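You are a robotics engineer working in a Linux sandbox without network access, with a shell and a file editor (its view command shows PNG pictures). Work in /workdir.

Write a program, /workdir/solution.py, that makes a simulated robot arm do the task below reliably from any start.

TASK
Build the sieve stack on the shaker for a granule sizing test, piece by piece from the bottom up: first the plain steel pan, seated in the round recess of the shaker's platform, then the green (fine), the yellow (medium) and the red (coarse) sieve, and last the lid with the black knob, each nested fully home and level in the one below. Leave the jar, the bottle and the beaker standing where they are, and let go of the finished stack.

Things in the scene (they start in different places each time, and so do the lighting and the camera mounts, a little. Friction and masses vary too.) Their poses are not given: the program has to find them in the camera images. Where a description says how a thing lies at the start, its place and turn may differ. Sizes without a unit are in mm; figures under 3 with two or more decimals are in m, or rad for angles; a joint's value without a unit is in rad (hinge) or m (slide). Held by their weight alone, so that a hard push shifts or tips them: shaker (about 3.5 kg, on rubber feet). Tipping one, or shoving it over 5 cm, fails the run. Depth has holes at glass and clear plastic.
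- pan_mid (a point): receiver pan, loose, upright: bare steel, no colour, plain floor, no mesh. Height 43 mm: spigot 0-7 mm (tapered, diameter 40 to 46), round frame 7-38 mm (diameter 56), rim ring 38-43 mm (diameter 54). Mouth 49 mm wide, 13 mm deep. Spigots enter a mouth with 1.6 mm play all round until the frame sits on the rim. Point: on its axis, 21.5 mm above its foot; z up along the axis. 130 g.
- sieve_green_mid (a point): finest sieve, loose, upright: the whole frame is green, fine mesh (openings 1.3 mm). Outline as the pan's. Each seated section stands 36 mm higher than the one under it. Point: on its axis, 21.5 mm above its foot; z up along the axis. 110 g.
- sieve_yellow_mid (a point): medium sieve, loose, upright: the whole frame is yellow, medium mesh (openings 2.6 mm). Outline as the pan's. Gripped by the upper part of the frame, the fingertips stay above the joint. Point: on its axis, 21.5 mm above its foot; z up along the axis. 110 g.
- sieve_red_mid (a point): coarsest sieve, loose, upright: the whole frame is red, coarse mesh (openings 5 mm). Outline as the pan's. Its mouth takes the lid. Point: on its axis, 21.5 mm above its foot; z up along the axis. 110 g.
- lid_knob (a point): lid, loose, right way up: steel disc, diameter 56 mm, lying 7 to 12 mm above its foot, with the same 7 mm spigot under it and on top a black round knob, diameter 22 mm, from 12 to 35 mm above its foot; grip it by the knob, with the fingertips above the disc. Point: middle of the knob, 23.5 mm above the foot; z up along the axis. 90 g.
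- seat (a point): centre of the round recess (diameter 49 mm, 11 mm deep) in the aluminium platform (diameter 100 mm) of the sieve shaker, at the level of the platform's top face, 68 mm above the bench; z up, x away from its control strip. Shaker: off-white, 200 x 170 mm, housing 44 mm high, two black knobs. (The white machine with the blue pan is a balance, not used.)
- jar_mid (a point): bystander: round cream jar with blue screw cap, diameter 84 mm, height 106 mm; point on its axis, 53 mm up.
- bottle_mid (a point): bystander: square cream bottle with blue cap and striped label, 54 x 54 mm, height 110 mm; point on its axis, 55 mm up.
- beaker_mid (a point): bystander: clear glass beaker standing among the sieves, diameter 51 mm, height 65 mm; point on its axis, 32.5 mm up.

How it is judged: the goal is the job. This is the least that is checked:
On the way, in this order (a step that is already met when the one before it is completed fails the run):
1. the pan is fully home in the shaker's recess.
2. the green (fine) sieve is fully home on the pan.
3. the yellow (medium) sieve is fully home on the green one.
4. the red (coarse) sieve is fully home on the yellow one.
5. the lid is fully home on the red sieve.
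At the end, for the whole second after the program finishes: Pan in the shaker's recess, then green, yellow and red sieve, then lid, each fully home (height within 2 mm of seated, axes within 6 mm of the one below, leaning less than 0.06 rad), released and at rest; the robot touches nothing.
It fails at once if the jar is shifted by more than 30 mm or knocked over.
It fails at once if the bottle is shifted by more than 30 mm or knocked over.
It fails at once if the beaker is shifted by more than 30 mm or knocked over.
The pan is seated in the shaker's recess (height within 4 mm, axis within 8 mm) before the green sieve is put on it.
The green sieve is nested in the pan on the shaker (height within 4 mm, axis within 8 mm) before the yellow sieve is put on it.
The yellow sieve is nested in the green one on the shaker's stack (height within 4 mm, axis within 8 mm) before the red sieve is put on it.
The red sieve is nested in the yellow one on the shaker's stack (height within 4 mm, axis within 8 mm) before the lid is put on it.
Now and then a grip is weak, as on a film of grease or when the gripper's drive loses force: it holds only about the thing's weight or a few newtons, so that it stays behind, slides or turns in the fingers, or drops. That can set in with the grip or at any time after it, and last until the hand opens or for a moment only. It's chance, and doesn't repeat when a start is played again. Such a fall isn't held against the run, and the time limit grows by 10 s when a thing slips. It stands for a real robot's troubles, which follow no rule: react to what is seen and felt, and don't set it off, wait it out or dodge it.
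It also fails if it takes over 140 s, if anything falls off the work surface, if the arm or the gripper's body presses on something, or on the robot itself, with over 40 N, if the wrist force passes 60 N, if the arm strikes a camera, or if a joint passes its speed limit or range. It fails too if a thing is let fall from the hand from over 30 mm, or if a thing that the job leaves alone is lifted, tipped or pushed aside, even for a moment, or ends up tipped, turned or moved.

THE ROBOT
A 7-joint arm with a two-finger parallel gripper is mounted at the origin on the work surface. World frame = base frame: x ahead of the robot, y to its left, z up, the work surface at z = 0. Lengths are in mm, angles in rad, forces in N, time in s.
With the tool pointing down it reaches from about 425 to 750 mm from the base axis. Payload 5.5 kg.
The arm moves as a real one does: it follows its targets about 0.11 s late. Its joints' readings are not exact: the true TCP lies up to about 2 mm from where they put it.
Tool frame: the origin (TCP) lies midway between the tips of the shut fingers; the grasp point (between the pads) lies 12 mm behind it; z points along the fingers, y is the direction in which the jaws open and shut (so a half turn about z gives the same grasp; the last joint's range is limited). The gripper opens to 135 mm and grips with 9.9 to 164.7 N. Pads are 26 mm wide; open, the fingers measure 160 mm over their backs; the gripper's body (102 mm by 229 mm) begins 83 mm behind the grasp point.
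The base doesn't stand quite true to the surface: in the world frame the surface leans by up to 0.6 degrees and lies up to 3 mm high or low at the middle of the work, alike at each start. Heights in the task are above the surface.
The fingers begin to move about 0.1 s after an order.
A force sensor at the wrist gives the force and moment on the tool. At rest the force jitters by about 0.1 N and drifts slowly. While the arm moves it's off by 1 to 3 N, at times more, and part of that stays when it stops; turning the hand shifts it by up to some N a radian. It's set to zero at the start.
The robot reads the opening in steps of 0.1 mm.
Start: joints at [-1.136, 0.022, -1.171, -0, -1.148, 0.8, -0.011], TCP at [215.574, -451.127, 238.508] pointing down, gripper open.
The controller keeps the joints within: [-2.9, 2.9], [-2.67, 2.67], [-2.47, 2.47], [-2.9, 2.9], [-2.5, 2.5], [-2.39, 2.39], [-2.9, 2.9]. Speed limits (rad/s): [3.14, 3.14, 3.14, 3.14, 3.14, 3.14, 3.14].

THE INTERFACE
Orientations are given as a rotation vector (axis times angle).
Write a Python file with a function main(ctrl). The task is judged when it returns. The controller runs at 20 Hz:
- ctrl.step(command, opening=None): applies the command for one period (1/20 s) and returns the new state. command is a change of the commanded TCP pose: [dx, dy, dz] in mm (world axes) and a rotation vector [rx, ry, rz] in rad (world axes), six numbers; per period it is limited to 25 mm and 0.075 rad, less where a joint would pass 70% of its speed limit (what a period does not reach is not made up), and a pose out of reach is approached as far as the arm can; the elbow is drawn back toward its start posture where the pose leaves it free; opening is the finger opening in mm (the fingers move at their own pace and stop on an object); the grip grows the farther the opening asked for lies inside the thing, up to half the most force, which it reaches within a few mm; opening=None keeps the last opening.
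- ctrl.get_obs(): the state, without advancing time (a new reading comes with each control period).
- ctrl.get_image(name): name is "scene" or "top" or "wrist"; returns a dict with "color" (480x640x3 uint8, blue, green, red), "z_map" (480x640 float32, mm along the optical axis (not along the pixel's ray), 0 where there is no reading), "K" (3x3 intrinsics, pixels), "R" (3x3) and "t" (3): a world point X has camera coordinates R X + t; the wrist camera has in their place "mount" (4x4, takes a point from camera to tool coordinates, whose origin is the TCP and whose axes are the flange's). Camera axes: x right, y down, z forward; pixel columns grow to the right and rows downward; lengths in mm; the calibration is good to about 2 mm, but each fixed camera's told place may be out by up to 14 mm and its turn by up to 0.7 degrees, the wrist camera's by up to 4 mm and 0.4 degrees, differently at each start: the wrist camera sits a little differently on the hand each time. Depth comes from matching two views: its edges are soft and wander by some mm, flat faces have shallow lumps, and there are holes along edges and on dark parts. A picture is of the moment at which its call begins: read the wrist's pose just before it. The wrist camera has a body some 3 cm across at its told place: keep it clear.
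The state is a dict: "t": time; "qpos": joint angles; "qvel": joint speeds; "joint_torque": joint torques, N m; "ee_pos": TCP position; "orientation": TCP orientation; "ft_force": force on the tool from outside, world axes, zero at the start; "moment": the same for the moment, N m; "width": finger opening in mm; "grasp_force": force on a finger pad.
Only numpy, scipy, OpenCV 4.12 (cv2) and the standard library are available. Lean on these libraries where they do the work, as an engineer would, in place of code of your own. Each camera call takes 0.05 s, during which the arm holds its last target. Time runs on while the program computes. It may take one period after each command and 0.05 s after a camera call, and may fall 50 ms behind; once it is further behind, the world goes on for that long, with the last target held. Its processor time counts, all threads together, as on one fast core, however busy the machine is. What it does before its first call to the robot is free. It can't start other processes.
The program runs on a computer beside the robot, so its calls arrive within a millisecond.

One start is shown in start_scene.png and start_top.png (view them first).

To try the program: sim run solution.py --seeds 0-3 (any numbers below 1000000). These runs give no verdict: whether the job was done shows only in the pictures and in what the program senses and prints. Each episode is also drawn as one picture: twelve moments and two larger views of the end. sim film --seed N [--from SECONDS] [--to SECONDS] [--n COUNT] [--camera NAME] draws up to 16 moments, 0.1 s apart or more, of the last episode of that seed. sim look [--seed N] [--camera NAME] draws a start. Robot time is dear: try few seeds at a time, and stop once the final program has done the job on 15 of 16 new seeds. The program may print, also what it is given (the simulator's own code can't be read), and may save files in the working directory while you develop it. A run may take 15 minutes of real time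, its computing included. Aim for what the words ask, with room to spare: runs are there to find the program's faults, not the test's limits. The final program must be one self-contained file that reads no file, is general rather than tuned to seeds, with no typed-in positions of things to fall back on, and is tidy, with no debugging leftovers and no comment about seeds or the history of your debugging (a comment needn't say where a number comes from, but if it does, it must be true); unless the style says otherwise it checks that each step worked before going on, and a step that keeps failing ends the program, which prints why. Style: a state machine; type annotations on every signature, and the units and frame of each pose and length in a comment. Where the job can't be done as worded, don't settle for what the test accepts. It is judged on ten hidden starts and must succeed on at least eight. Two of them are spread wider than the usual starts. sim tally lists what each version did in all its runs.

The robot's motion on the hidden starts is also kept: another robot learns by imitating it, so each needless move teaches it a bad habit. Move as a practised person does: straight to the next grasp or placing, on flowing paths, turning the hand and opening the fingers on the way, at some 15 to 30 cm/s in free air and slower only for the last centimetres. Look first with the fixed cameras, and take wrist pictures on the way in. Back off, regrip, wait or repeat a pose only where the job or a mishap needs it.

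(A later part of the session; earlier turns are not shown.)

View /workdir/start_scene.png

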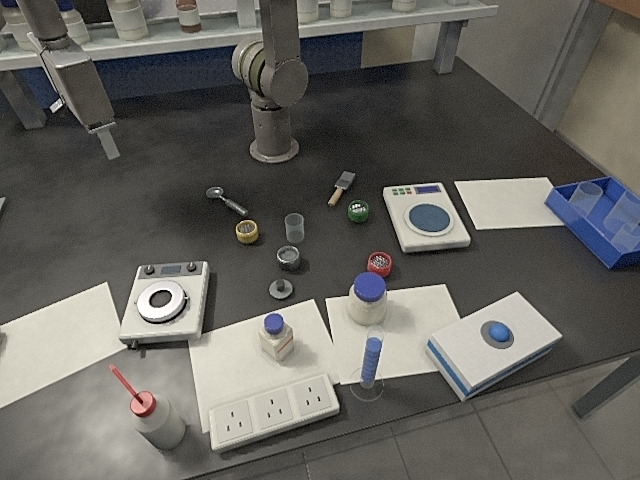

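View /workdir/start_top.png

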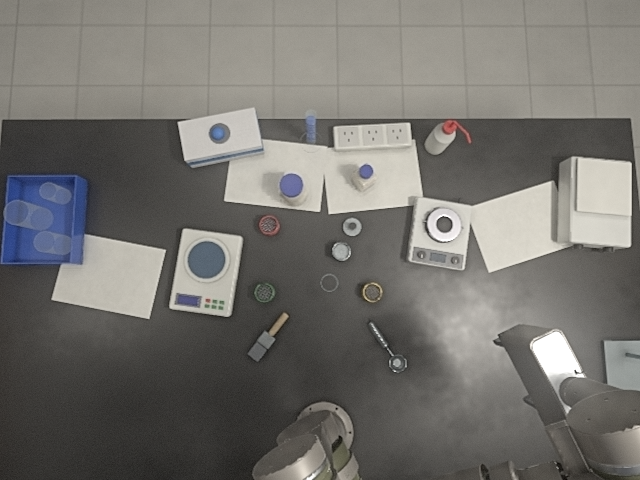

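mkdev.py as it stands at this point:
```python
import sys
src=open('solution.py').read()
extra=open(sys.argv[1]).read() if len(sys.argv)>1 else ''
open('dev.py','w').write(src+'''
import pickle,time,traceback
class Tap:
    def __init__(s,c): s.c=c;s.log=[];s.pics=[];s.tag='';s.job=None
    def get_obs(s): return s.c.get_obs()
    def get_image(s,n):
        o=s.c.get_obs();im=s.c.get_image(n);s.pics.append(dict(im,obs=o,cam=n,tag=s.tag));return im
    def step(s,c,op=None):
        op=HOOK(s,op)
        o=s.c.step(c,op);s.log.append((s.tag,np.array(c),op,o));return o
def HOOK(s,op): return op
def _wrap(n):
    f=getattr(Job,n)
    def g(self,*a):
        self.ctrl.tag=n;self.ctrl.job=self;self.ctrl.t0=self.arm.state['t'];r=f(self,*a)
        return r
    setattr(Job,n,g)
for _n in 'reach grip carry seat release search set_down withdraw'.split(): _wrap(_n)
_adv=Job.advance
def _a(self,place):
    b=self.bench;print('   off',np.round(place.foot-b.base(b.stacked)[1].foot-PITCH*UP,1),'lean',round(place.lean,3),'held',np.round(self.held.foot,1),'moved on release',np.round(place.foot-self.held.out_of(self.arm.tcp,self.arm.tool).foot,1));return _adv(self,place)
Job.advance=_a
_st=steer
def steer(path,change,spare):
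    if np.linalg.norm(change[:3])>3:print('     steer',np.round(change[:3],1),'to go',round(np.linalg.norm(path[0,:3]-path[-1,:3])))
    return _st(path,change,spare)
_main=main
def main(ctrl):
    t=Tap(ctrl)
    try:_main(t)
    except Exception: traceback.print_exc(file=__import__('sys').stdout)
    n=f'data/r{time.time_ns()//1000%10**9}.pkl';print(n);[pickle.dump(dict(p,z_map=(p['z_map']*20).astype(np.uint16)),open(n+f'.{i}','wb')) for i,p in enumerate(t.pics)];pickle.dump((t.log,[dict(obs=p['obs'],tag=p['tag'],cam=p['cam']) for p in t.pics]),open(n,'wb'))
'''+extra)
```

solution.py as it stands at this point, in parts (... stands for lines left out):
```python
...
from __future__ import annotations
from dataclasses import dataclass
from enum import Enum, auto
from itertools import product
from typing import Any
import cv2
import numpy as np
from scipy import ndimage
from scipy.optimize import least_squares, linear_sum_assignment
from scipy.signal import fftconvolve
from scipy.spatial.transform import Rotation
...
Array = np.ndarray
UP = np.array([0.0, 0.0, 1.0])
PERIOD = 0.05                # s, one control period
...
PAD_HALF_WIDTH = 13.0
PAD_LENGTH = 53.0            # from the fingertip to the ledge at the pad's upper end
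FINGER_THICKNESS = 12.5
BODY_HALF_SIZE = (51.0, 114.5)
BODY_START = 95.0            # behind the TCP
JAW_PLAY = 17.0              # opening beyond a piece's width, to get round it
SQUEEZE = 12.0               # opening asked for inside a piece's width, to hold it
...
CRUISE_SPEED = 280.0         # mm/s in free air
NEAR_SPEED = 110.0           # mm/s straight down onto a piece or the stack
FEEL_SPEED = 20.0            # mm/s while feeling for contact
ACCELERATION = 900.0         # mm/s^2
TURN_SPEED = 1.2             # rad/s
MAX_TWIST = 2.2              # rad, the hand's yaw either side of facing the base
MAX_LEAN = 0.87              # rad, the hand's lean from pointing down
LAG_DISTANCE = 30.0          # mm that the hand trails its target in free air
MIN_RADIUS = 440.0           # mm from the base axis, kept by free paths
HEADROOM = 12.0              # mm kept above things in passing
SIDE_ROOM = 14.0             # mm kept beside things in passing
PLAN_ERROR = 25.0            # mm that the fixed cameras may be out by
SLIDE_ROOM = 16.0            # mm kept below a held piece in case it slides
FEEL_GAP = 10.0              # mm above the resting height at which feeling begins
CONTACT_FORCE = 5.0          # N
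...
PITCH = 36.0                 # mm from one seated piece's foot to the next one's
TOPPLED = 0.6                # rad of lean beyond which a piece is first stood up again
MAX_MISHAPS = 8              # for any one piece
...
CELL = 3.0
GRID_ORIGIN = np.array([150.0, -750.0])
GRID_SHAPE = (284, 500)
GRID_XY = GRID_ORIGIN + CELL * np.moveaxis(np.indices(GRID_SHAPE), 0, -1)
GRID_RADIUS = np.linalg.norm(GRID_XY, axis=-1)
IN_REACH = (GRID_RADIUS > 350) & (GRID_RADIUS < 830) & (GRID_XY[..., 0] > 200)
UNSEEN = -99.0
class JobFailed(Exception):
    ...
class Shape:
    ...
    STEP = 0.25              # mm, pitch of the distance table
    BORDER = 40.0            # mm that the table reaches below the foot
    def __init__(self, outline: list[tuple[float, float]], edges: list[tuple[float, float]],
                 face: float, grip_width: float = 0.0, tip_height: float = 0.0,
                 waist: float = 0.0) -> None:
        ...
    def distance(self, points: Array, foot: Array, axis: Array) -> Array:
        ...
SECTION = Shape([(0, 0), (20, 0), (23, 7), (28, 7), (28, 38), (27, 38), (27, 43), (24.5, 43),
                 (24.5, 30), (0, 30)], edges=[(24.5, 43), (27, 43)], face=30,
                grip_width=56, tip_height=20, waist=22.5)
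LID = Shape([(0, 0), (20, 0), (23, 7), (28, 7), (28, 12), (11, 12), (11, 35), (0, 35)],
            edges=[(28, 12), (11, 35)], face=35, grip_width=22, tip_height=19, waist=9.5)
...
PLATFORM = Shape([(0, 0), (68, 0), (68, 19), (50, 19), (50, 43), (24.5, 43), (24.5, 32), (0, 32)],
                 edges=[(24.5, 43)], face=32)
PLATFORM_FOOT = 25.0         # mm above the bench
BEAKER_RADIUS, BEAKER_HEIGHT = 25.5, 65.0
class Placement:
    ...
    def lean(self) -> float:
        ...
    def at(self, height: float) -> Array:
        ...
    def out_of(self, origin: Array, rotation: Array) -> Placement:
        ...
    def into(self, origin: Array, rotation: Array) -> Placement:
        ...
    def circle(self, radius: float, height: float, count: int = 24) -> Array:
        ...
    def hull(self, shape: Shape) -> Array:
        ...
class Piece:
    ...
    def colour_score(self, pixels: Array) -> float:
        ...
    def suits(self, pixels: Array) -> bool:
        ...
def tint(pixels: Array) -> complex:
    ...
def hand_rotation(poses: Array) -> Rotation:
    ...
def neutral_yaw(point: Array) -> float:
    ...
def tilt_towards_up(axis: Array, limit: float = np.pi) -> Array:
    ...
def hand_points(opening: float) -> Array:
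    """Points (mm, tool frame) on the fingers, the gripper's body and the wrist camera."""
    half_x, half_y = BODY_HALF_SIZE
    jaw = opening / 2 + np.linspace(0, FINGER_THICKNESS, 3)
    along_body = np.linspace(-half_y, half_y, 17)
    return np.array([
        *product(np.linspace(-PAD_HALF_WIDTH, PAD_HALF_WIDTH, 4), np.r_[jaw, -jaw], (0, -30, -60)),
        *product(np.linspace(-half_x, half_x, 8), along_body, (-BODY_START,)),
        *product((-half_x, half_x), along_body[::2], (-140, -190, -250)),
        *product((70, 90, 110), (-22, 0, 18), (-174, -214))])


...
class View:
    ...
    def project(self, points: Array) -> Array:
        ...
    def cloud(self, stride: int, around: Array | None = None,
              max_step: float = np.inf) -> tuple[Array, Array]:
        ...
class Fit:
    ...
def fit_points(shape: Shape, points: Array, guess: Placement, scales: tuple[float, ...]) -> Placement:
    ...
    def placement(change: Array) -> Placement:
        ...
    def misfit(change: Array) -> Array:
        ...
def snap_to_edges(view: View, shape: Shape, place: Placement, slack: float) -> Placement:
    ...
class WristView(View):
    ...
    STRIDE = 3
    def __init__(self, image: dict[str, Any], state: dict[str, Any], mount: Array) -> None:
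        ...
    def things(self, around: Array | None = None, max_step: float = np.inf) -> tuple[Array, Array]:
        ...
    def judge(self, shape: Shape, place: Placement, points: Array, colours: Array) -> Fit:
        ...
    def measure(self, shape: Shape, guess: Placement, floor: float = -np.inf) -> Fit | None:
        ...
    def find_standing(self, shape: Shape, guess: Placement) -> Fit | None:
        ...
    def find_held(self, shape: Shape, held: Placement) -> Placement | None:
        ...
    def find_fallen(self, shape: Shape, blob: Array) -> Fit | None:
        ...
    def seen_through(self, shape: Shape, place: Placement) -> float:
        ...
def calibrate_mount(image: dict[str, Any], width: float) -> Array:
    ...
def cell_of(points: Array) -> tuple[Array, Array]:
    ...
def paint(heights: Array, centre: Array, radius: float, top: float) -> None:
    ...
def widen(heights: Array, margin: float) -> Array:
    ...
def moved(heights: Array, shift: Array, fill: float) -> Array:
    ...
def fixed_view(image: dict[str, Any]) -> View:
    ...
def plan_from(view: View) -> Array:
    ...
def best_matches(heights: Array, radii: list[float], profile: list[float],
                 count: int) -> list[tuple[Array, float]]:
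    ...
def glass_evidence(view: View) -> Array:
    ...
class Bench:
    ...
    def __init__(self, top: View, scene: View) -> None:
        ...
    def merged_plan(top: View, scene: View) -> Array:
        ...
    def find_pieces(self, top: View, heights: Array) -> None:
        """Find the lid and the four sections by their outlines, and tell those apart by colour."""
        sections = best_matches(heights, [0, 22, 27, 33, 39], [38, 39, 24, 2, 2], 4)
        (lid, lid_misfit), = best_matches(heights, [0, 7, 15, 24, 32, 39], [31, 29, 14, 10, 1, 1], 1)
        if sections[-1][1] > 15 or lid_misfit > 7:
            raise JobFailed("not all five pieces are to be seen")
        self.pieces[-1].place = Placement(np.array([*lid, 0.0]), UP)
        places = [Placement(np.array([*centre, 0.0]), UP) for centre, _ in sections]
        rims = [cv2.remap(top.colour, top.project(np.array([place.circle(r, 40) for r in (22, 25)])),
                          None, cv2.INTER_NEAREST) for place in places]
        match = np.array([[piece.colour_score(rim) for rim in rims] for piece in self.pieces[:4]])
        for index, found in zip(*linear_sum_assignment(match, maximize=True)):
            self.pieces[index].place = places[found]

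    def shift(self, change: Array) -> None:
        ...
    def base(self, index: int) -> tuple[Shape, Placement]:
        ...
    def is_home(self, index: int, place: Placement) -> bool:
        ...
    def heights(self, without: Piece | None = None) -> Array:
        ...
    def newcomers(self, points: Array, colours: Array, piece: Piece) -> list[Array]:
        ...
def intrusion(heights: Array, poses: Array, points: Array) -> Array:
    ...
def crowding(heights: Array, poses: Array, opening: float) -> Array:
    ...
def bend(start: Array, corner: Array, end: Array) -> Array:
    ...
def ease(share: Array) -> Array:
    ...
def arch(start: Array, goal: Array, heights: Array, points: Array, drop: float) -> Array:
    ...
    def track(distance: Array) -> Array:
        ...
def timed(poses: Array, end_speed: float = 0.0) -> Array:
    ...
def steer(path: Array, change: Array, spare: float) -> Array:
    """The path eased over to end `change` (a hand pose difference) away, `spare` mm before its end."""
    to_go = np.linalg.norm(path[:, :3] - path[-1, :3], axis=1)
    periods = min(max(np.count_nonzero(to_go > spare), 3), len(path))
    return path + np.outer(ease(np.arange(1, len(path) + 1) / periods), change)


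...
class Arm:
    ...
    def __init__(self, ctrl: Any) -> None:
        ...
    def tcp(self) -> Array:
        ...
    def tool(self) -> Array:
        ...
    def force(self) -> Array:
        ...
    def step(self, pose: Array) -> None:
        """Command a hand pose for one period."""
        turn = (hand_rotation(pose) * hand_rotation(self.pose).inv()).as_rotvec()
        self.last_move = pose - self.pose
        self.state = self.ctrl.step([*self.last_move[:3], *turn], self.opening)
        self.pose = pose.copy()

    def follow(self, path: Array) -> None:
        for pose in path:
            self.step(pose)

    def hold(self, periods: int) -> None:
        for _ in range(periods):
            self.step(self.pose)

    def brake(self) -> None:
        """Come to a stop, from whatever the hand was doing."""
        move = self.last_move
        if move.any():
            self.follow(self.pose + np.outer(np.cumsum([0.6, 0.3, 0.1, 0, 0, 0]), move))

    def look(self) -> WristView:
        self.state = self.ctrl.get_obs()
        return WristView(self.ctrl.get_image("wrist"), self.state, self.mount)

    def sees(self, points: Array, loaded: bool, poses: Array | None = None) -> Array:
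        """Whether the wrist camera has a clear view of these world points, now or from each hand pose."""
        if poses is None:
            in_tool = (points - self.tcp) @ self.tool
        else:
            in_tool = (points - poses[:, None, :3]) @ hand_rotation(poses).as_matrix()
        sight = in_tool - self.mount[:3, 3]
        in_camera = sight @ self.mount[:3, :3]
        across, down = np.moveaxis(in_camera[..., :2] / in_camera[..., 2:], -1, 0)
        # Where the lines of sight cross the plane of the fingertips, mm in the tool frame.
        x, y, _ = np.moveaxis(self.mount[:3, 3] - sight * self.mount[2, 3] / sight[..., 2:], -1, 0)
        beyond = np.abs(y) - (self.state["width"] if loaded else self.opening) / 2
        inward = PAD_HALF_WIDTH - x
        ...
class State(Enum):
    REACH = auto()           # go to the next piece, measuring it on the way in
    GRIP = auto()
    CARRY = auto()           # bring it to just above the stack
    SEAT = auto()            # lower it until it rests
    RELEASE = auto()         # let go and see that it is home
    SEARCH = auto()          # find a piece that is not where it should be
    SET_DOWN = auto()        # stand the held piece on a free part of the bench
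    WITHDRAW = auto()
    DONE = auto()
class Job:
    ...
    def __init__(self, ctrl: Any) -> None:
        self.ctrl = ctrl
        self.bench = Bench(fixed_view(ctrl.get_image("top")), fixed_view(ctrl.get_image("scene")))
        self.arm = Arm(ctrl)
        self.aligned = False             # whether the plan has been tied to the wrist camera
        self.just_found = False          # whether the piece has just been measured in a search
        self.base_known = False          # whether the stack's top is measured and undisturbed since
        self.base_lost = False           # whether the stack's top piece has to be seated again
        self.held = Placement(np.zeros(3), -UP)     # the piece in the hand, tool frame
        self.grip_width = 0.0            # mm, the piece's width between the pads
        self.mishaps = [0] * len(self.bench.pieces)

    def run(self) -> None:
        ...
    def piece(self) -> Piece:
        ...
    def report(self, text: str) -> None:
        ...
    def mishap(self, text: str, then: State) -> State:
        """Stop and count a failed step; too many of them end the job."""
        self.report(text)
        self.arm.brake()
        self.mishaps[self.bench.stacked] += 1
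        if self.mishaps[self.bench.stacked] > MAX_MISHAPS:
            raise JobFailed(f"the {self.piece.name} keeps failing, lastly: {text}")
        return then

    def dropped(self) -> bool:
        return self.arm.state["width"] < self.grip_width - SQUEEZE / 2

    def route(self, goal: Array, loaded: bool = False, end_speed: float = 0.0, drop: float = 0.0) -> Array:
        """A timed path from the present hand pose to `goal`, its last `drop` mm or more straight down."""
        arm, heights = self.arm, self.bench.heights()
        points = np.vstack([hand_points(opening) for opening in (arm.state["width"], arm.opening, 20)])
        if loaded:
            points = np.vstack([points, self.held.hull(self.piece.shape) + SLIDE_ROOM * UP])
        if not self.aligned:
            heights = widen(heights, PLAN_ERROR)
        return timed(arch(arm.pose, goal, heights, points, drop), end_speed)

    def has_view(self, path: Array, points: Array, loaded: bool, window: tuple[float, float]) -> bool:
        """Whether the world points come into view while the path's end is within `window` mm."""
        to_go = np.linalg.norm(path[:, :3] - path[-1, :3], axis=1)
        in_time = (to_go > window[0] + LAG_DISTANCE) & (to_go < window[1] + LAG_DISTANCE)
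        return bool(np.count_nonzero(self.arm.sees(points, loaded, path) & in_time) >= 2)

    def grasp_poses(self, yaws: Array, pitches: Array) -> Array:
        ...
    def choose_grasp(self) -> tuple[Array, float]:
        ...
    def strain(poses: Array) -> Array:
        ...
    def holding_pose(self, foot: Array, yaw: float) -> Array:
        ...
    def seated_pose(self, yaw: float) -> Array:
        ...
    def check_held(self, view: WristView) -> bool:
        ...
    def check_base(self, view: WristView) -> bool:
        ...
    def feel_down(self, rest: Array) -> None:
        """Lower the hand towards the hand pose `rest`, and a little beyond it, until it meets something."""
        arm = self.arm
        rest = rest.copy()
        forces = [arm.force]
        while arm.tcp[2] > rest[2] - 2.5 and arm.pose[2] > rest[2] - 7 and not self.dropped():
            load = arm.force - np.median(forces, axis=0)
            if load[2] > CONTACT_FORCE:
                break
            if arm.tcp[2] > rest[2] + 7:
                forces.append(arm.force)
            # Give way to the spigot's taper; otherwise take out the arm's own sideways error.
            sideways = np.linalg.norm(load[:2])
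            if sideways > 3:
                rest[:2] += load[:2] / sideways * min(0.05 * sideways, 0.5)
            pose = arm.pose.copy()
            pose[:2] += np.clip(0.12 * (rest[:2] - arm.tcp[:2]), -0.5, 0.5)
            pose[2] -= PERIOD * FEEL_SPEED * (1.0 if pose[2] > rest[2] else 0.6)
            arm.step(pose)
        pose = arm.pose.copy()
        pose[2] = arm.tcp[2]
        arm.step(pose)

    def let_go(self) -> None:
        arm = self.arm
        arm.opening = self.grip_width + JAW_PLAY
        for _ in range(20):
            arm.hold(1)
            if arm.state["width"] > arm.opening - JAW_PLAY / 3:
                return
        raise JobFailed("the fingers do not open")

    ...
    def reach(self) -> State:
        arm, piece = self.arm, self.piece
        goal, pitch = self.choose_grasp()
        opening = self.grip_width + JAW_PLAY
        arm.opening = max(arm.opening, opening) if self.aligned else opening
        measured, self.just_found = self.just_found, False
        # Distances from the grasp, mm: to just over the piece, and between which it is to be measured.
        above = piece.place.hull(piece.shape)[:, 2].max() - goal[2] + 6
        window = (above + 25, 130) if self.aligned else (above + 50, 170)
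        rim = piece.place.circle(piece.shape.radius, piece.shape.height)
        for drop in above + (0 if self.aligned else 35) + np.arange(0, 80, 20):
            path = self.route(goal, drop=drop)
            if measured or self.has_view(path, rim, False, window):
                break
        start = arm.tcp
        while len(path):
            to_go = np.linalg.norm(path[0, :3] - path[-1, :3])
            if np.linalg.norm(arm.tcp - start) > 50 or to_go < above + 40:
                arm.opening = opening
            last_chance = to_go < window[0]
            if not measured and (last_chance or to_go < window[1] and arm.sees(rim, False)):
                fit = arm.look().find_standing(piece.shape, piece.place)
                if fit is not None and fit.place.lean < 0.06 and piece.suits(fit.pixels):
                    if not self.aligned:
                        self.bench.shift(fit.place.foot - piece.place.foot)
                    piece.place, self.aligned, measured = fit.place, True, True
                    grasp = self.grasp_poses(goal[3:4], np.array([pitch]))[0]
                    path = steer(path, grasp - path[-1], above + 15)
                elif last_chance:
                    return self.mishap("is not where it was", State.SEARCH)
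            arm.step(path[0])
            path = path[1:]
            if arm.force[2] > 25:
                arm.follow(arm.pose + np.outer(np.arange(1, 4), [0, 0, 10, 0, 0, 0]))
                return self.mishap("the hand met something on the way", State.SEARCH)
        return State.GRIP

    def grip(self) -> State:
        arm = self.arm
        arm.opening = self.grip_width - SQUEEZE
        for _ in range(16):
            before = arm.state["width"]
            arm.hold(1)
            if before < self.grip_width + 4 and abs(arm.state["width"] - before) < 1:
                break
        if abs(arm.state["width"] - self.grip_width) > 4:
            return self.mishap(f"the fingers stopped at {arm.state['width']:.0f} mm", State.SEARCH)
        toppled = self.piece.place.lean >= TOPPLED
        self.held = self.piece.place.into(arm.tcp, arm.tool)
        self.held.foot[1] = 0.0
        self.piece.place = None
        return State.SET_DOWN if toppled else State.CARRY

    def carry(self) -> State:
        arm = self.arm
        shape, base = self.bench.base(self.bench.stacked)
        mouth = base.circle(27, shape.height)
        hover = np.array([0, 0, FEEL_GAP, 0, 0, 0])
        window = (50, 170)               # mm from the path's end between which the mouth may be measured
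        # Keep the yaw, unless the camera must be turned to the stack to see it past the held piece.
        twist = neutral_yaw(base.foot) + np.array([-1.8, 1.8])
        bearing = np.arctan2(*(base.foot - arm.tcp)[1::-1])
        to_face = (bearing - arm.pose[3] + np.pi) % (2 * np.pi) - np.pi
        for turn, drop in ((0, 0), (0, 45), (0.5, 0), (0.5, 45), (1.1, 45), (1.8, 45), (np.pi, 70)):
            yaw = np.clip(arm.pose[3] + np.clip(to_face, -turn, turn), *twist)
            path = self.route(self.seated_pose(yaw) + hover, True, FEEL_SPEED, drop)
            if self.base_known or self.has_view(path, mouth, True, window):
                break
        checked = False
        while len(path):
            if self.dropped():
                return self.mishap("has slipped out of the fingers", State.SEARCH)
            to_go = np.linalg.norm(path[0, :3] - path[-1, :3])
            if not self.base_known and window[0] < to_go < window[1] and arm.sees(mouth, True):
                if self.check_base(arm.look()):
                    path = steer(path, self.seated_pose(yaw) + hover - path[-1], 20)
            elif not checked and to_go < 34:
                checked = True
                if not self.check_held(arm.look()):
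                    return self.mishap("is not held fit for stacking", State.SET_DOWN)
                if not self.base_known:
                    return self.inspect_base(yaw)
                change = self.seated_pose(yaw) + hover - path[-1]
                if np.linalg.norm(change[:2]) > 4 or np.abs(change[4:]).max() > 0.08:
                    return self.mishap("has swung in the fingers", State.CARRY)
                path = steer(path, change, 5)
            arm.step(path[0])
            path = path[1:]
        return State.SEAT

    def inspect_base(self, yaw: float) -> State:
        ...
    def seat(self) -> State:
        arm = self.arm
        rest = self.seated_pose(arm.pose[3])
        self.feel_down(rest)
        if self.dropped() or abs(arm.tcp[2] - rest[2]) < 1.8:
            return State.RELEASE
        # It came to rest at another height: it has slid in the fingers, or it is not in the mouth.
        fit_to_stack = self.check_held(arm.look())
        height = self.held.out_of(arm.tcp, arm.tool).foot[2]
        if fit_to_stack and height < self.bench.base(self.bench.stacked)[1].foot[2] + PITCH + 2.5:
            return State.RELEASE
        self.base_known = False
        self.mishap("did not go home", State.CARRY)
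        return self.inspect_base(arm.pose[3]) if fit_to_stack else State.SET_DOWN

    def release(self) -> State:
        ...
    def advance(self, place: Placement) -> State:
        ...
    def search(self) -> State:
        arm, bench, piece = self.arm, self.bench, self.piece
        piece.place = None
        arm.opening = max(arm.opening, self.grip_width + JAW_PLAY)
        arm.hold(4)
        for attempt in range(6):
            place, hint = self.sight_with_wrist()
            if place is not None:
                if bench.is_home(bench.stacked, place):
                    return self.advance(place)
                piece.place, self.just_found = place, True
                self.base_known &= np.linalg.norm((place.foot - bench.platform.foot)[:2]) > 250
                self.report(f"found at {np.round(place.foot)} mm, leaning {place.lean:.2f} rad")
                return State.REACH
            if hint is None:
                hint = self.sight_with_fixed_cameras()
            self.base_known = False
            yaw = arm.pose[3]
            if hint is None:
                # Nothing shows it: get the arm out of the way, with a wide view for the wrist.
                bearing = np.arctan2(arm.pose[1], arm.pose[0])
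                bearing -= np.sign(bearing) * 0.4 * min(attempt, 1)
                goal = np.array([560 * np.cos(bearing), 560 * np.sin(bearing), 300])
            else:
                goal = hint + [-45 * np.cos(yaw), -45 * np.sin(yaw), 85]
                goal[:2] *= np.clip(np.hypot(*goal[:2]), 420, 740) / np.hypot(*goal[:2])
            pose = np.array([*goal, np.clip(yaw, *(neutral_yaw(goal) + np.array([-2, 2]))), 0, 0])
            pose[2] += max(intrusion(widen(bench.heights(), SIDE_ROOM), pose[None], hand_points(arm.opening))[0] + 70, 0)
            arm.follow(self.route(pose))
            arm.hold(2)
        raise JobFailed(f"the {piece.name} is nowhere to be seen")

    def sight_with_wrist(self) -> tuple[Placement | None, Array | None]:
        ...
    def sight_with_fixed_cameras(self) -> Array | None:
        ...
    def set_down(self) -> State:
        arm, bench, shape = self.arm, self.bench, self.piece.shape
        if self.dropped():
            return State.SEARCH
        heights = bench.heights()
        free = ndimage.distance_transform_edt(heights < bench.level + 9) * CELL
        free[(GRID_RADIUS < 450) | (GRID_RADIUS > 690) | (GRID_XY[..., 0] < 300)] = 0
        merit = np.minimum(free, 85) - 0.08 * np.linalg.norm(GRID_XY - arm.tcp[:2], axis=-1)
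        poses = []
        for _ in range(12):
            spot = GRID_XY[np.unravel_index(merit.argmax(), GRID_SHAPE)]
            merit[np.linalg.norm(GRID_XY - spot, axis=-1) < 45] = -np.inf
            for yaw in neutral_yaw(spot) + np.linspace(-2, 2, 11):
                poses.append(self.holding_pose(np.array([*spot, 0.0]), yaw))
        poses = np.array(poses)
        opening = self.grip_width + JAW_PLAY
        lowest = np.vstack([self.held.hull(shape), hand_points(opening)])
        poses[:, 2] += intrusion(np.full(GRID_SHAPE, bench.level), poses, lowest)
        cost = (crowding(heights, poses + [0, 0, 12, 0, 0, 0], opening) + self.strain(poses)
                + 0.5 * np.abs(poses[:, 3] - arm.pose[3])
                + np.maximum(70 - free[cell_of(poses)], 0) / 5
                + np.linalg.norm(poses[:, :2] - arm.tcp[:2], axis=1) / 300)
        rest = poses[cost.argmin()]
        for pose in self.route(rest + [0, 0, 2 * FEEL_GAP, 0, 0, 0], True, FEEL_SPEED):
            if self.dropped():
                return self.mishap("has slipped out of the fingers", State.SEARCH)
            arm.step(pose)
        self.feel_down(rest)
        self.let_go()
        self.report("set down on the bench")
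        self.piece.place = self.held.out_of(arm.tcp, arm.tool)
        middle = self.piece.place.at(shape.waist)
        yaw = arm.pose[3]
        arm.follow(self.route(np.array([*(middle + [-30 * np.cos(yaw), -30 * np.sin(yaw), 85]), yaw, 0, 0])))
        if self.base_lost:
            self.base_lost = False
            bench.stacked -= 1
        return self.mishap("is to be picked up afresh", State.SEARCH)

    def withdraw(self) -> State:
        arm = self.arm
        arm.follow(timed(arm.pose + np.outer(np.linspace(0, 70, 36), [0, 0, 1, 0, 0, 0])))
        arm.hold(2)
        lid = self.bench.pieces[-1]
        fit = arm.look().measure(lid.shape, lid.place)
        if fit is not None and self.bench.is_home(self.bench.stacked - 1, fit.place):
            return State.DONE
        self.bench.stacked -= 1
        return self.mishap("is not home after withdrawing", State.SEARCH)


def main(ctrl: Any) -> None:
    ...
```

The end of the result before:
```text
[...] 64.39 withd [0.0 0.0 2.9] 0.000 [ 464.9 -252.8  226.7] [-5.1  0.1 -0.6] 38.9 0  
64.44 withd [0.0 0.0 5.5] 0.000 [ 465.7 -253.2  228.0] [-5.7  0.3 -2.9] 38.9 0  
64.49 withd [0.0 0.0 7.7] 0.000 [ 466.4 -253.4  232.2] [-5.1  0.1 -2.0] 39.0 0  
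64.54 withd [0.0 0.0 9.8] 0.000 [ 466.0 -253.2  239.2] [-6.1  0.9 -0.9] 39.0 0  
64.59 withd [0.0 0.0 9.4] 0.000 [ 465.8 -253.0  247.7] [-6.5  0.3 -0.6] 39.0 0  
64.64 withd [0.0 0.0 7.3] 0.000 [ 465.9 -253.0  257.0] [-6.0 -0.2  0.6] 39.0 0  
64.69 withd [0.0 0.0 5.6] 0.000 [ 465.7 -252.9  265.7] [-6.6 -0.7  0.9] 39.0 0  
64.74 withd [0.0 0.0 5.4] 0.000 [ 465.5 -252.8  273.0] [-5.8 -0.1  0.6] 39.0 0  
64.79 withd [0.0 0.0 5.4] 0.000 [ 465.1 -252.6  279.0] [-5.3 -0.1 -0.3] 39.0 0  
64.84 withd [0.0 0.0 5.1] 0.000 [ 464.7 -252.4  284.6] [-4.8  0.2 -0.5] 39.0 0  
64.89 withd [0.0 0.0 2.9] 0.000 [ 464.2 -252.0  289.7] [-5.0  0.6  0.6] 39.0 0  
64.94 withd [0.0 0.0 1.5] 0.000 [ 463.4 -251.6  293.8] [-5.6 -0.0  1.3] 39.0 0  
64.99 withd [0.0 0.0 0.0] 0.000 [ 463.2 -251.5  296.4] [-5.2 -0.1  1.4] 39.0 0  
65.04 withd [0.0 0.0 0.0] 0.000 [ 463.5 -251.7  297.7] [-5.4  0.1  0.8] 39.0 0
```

```bash
cd /workdir; cat > k.py <<'E'
import pickle,numpy as np
from scipy.optimize import minimize
L=[o for f in('data/r443287583.pkl','data/r504671158.pkl') for _,_,_,o in pickle.load(open(f,'rb'))[0]]
q=np.array([o['qpos'] for o in L]);p=np.array([o['ee_pos'] for o in L]);print(q.min(0).round(2),q.max(0).round(2))
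k=abs(q[:,3])<.01;q=q[k];p=p[k]
w=np.hypot(p[:,0],p[:,1])+1j*p[:,2]
def bas(q):
    t=np.cumsum(np.c_[q[:,1],-q[:,2],-q[:,4],q[:,5]],1);return np.c_[np.ones(len(q)),1j*np.exp(-1j*t)],t
A,t=bas(q);c=np.linalg.lstsq(A,w,rcond=None)[0];print(c.round(1),abs(A@c-w).max())
for z in (20,150,260,320):
    f=lambda x:(c[0]+(1j*np.exp(-1j*np.r_[x,np.pi]))@c[1:])
    r=minimize(lambda x:-f(x).real,[.5,1.4,2.3],constraints={'type':'eq','fun':lambda x:f(x).imag-z});print(z,-r.fun)
E
python3 k.py
```

```text
[-1.14 -0.25 -2.   -0.55 -1.21 -0.01 -2.22] [ 1.09  1.01 -0.65  0.65 -0.82  1.41  2.12]
[-3.000e-01+278.5j  3.138e+02  -0.j   4.247e+02  +0.j   1.368e+02  -0.j
  4.149e+02  +0.3j] 0.15092167987649818
20 861.1304857388608
150 827.0269497792051
260 780.2938289247347
320 746.7840874729578
```

```bash
cd /workdir; cat > p5.py <<'E'
exec(open('P.py').read())
R('''on the fingers, the gripper's body and the wrist camera."""''','''on the fingers, the gripper's body, the wrist camera and the arm's wrist."""''')
R('''(-22, 0, 18), (-174, -214))])''','''(-22, 0, 18), (-174, -214)),
        *product((-70, 0, 70), (-70, 0, 70), (-300, -360, -420, -480))])''')
R('''        turn = (hand_rotation(pose) * hand_rotation(self.pose).inv()).as_rotvec()
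        self.last_move = pose - self.pose
        self.state = self.ctrl.step([*self.last_move[:3], *turn], self.opening)
        self.pose = pose.copy()
''','''        move = pose - self.pose
        # The controller would cut a longer step short, and never make up the rest.
        move /= max(1, np.linalg.norm(move[:3]) / 24, np.linalg.norm(move[3:]) / 0.072)
        turn = (hand_rotation(self.pose + move) * hand_rotation(self.pose).inv()).as_rotvec()
        self.state = self.ctrl.step([*move[:3], *turn], self.opening)
        self.pose, self.last_move = self.pose + move, move
''')
B("    def brake","    def look",'''    def brake(self) -> None:
        """Come to a stop; a hand on its way down goes no lower than it is."""
        coast, back = self.last_move.copy(), np.zeros(6)
        if coast[2] < -0.5:
            coast[2], back[2] = 0, self.tcp[2] + 3 - self.pose[2]
        if self.last_move.any():
            self.follow(self.pose + back + np.outer([0.6, 0.9, 1, 1, 1, 1], coast))

    def take_stock(self) -> None:
        """With the hand at rest, write off any motion that the arm did not manage."""
        if np.linalg.norm(self.tcp - self.pose[:3]) > 4:
            self.pose[:3] = self.tcp
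        miss = (Rotation.from_matrix(self.tool) * hand_rotation(self.pose).inv()).as_rotvec()
        if np.linalg.norm(miss) > 0.03:
            self.pose[4:] = -tilt_towards_up(-self.tool[:, 2])
            self.pose[3] += (Rotation.from_matrix(self.tool) * hand_rotation(self.pose).inv()).as_rotvec()[2]

''')
R('''        self.report(text)
        self.arm.brake()
''','''        self.report(text)
        if then is State.SEARCH:
            self.arm.opening = max(self.arm.opening, self.grip_width + JAW_PLAY)
        self.arm.brake()
''')
R('''        toppled = self.piece.place.lean >= TOPPLED
        self.held =''','''        arm.take_stock()
        toppled = self.piece.place.lean >= TOPPLED
        self.held =''')
R('''JAW_PLAY / 3:
                return
''','''JAW_PLAY / 3:
                arm.take_stock()
                return
''')
B("        while arm.tcp[2] > rest[2] - 2.5","            if arm.tcp[2] > rest[2] + 7",'''        for _ in range(80):
            load = arm.force - np.median(forces, axis=0)
            if load[2] > CONTACT_FORCE or arm.tcp[2] < rest[2] - 2.5 or self.dropped():
                break
''')
R('''            pose[2] -= PERIOD * FEEL_SPEED * (1.0 if pose[2] > rest[2] else 0.6)
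''','''            if np.linalg.norm(rest[:2] - arm.tcp[:2]) < 3:
                pose[2] -= PERIOD * FEEL_SPEED * (1.0 if pose[2] > rest[2] else 0.6)
''')
R('''                break
        checked = False
''','''                break
        else:
            return self.inspect_base(np.clip(arm.pose[3], *twist))
        checked = False
''')
R('''            to_go = np.linalg.norm(path[0, :3] - path[-1, :3])
            if not self.base_known and window''','''            to_go = np.linalg.norm(np.diff(path[:, :3], axis=0), axis=1).sum()
            if not self.base_known and window''')
R('''        to_go = np.linalg.norm(path[:, :3] - path[-1, :3], axis=1)
        in_time''','''        to_go = way_left(path)
        in_time''')
R('''    to_go = np.linalg.norm(path[:, :3] - path[-1, :3], axis=1)
    periods = min(max(np.count_nonzero(to_go > spare), 3), len(path))''','''    periods = min(max(np.count_nonzero(way_left(path) > spare), 3), len(path))''')
R("np.linalg.norm(np.diff(path[:, :3], axis=0), axis=1).sum()","way_left(path)[0]")
R("to_go = np.linalg.norm(path[0, :3] - path[-1, :3])","to_go = way_left(path)[0]")
R('''def steer(''','''def way_left(path: Array) -> Array:
    """For each hand pose of a path, the length (mm) of the TCP's way from there to the end."""
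    steps = np.linalg.norm(np.diff(path[:, :3], axis=0), axis=1)
    return np.r_[np.cumsum(steps[::-1])[::-1], 0]


def steer(''')
R("window = (above + 25, 130) if self.aligned else (above + 50, 170)","window = (above + 25, 150) if self.aligned else (above + 50, 190)")
R("window = (50, 170) ","window = (50, 190) ")
R('''        arm.opening = max(arm.opening, self.grip_width + JAW_PLAY)
        arm.hold(4)
''','''        self.note_fall(arm.tcp)
        arm.opening = max(arm.opening, self.grip_width + JAW_PLAY)
        arm.hold(2)
''')
R("                self.base_known &= np.linalg.norm((place.foot - bench.platform.foot)[:2]) > 250\n","                self.note_fall(place.foot)\n")
R('''            self.base_known = False
            yaw = arm.pose[3]
''','''            yaw = arm.pose[3]
''')
R('''    def route(self''','''    def note_fall(self, point: Array) -> None:
        """A piece fell at this world point: if that is by the stack, it may have struck its top."""
        if self.bench.stacked and np.linalg.norm((point - self.bench.platform.foot)[:2]) < 140:
            self.base_known = False

    def route(self''')
R('''        sections = best_matches(heights, [0, 22, 27, 33, 39], [38, 39, 24, 2, 2], 4)
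''','')
R('''        if sections[-1][1] > 15''','''        sections = [match for match in best_matches(heights, [0, 22, 27, 33, 39], [38, 39, 24, 2, 2], 5)
                    if np.linalg.norm(match[0] - lid) > 30][:4]
        if sections[-1][1] > 15''')
R("np.linspace(0, 70, 36)","np.linspace(0, 60, 31)")
W()
s=open('mkdev.py').read()
s=s.replace("    n=f'data","""    L=[(tg,o) for tg,_,_,o in t.log if tg in('carry','seat')]
    w=[(round(o['t'],2),round(o['grasp_force'])) for i,(tg,o) in enumerate(L) if o['grasp_force']<70 and (i==0 or abs(L[i-1][1]['grasp_force']-o['grasp_force'])>8)]
    if w:print('   weak',w)
    n=f'data""").replace("if np.linalg.norm(change[:3])>3:","if np.linalg.norm(change[:3])>5 or len(path)<11 and np.linalg.norm(change[:3])>2.5:")
s=s.replace("b=self.bench;print(","b=self.bench;(np.linalg.norm((place.foot-self.held.out_of(self.arm.tcp,self.arm.tool).foot))>1.2 or place.lean>.025) and print(")
open('mkdev.py','w').write(s)
E
python3 p5.py; python3 t4.py | cut -c1-150; python3 mkdev.py; rm data/r*; sim run dev.py --seeds 10-15
```

```text
0 | y 0.03 3.1s y+0.0 | y 0.01 2.0s y+0.1 | ny 0.03 2.5s y+0.0 |  0.01 2.4s y+0.0 | nny 0.04 2.6s y+0.9 |  0.01 2.2s y+0.0 | nny 0.05 3.2s y+0.0 |  0.
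1 | y 0.02 2.7s y+0.5 | y 0.01 1.9s y+0.0 | y 0.02 2.6s y-0.9 |  0.01 2.5s y+0.0 | y 0.02 2.6s y+0.0 |  0.01 2.6s y+0.0 | y 0.02 1.9s y+0.0 |  0.01 1.
2 | y 0.02 2.8s y+0.2 | y 0.01 2.5s y+0.0 | ny 0.03 2.5s y+0.5 |  0.01 2.4s y+0.0 | nny 0.04 2.2s y+0.0 |  0.01 2.0s y+0.0 | nny 0.04 2.8s y+0.0 |  0.
3 | ny 0.03 2.4s y+0.9 | y 0.01 1.7s y+0.0 | y 0.02 2.2s y-0.2 |  0.01 2.1s y+0.0 | nny 0.04 3.5s y+1.2 |  0.01 3.1s y+0.0 | nny 0.04 3.4s y-0.7 |  0.
4 | y 0.02 2.3s y+0.0 | y 0.01 2.5s y+0.0 | y 0.02 2.5s y+1.7 |  0.01 1.6s y+0.0 | y 0.02 1.8s y+0.0 |  0.01 1.9s y+0.0 | y 0.02 1.9s y+0.0 |  0.01 1.
5 | y 0.02 3.4s y+1.2 | y 0.01 2.2s y+0.0 | ny 0.03 1.7s y+0.0 |  0.01 1.6s y+0.0 | y 0.02 2.5s y+0.0 |  0.01 2.5s y+0.0 | y 0.02 1.8s y+0.0 |  0.01 1
6 | y 0.02 2.9s y+0.0 | y 0.01 2.0s y+0.1 | nny 0.04 2.5s y-0.7 |  0.01 2.4s y+0.7 | ny 0.03 3.0s y+0.3 |  0.01 3.0s y+0.0 | nny 0.03 2.2s y+0.9 |  0.
7 | y 0.02 2.9s y+0.9 | y 0.01 1.7s y+0.0 | ny 0.03 1.9s y+0.7 |  0.01 1.6s y+0.0 | nny 0.04 2.5s y+0.0 |  0.01 2.4s y+0.0 | y 0.02 1.8s y+0.0 |  0.01
seed 10: ran (34.12 s, 0.12 s of it while the program computed)
  peaks (forces smoothed over 0.04 s; joint_speed as a share of its limit): {'wrist_N': 15.55, 'joint_speed': 0.4}
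  printed:
         steer [-1.6 -4.7  2.1] to go 134
      6.8 s  pan: home
     14.6 s  green sieve: home
     20.3 s  yellow sieve: home
     25.5 s  red sieve: home
         steer [3.6 3.8 0.6] to go 135
     32.0 s  lid: home
    The sieve stack is built.
       weak [(10.52, 32), (10.57, 23)]
    data/r689912454.pkl
seed 11: ran (35.86 s, 0.16 s of it while the program computed)
  peaks (forces smoothed over 0.04 s; joint_speed as a share of its limit): {'wrist_N': 19.89, 'joint_speed': 0.21}
  printed:
         steer [7.5 6.1 2.6] to go 156
         steer [ 8.6 -2.6  0.7] to go 114
      6.1 s  pan: did not go home
      6.5 s  pan: the top of the stack was not seen in passing
      9.6 s  pan: home
         steer [ 6.8 -5.7 -0.1] to go 76
       off [ 2.5 -1.4  0.4] lean 0.006 held [ 0.6  0.3 20.7] moved on release [ 2.6 -1.6  0.3]
     15.6 s  green sieve: home
         steer [ 5.4 -1.   0. ] to go 77
     22.5 s  yellow sieve: home
         steer [ 8.1 -9.7 -0.1] to go 104
     27.3 s  red sieve: home
         steer [ 3.5 -7.8 -0.7] to go 44
     33.8 s  lid: home
    The sieve stack is built.
    data/r694694515.pkl
seed 12: ran (32.12 s, 0.17 s of it while the program computed)
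  peaks (forces smoothed over 0.04 s; joint_speed as a share of its limit): {'wrist_N': 15.95, 'joint_speed': 0.18}
  printed:
         steer [ -1.1 -10.9   1.6] to go 102
       off [-1.1 -0.6 -1.2] lean 0.02 held [-0.9  0.5 21.2] moved on release [-1.1 -0.5  0.1]
      7.6 s  pan: home
     12.4 s  green sieve: home
     17.9 s  yellow sieve: home
     23.0 s  red sieve: home
     30.0 s  lid: home
    The sieve stack is built.
       weak [(26.27, 47), (26.32, 27)]
    data/r675257742.pkl
seed 13: ran (32.97 s, 0.12 s of it while the program computed)
  peaks (forces smoothed over 0.04 s; joint_speed as a share of its limit): {'wrist_N': 18.36, 'joint_speed': 0.37}
  printed:
         steer [-13.3  -5.8   1.2] to go 153
      7.3 s  pan: home
         steer [-5.5 -6.6  1.6] to go 126
     13.3 s  green sieve: home
     18.3 s  yellow sieve: home
     23.6 s  red sieve: home
     30.9 s  lid: home
    The sieve stack is built.
       weak [(26.97, 26), (27.02, 11)]
    data/r676503854.pkl
seed 14: ran (33.26 s, 0.11 s of it while the program computed)
  peaks (forces smoothed over 0.04 s; joint_speed as a share of its limit): {'wrist_N': 15.66, 'joint_speed': 0.23}
  printed:
         steer [ -2.3 -10.9   1.6] to go 155
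      6.9 s  pan: home
     11.8 s  green sieve: home
         steer [ 6.5 -5.7  0.8] to go 127
     19.1 s  yellow sieve: home
     25.7 s  red sieve: home
     31.2 s  lid: home
    The sieve stack is built.
    data/r741893497.pkl
seed 15: ran (33.02 s, 0.27 s of it while the program computed)
  peaks (forces smoothed over 0.04 s; joint_speed as a share of its limit): {'wrist_N': 19.98, 'joint_speed': 0.25}
  printed:
      6.8 s  pan: home
     11.1 s  green sieve: has moved in the fingers
     11.4 s  green sieve: home
     15.1 s  yellow sieve: has slipped out of the fingers
     15.8 s  yellow sieve: found at [ 519. -203.    3.] mm, leaning 0.00 rad
     20.4 s  yellow sieve: home
     25.4 s  red sieve: home
         steer [-1.1 -4.2  0.6] to go 42
     30.9 s  lid: home
    The sieve stack is built.
       weak [(3.62, 66), (3.67, 55), (10.32, 46), (10.38, 10), (14.82, 46), (14.88, 9)]
    data/r759844950.pkl
seed 10 drawn, picture: /workdir/pics/film_23_10.png
seed 11 drawn, picture: /workdir/pics/film_23_11.png
seed 12 drawn, picture: /workdir/pics/film_23_12.png
seed 13 drawn, picture: /workdir/pics/film_23_13.png
seed 14 drawn, picture: /workdir/pics/film_23_14.png
seed 15 drawn, picture: /workdir/pics/film_23_15.png
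6 run
```

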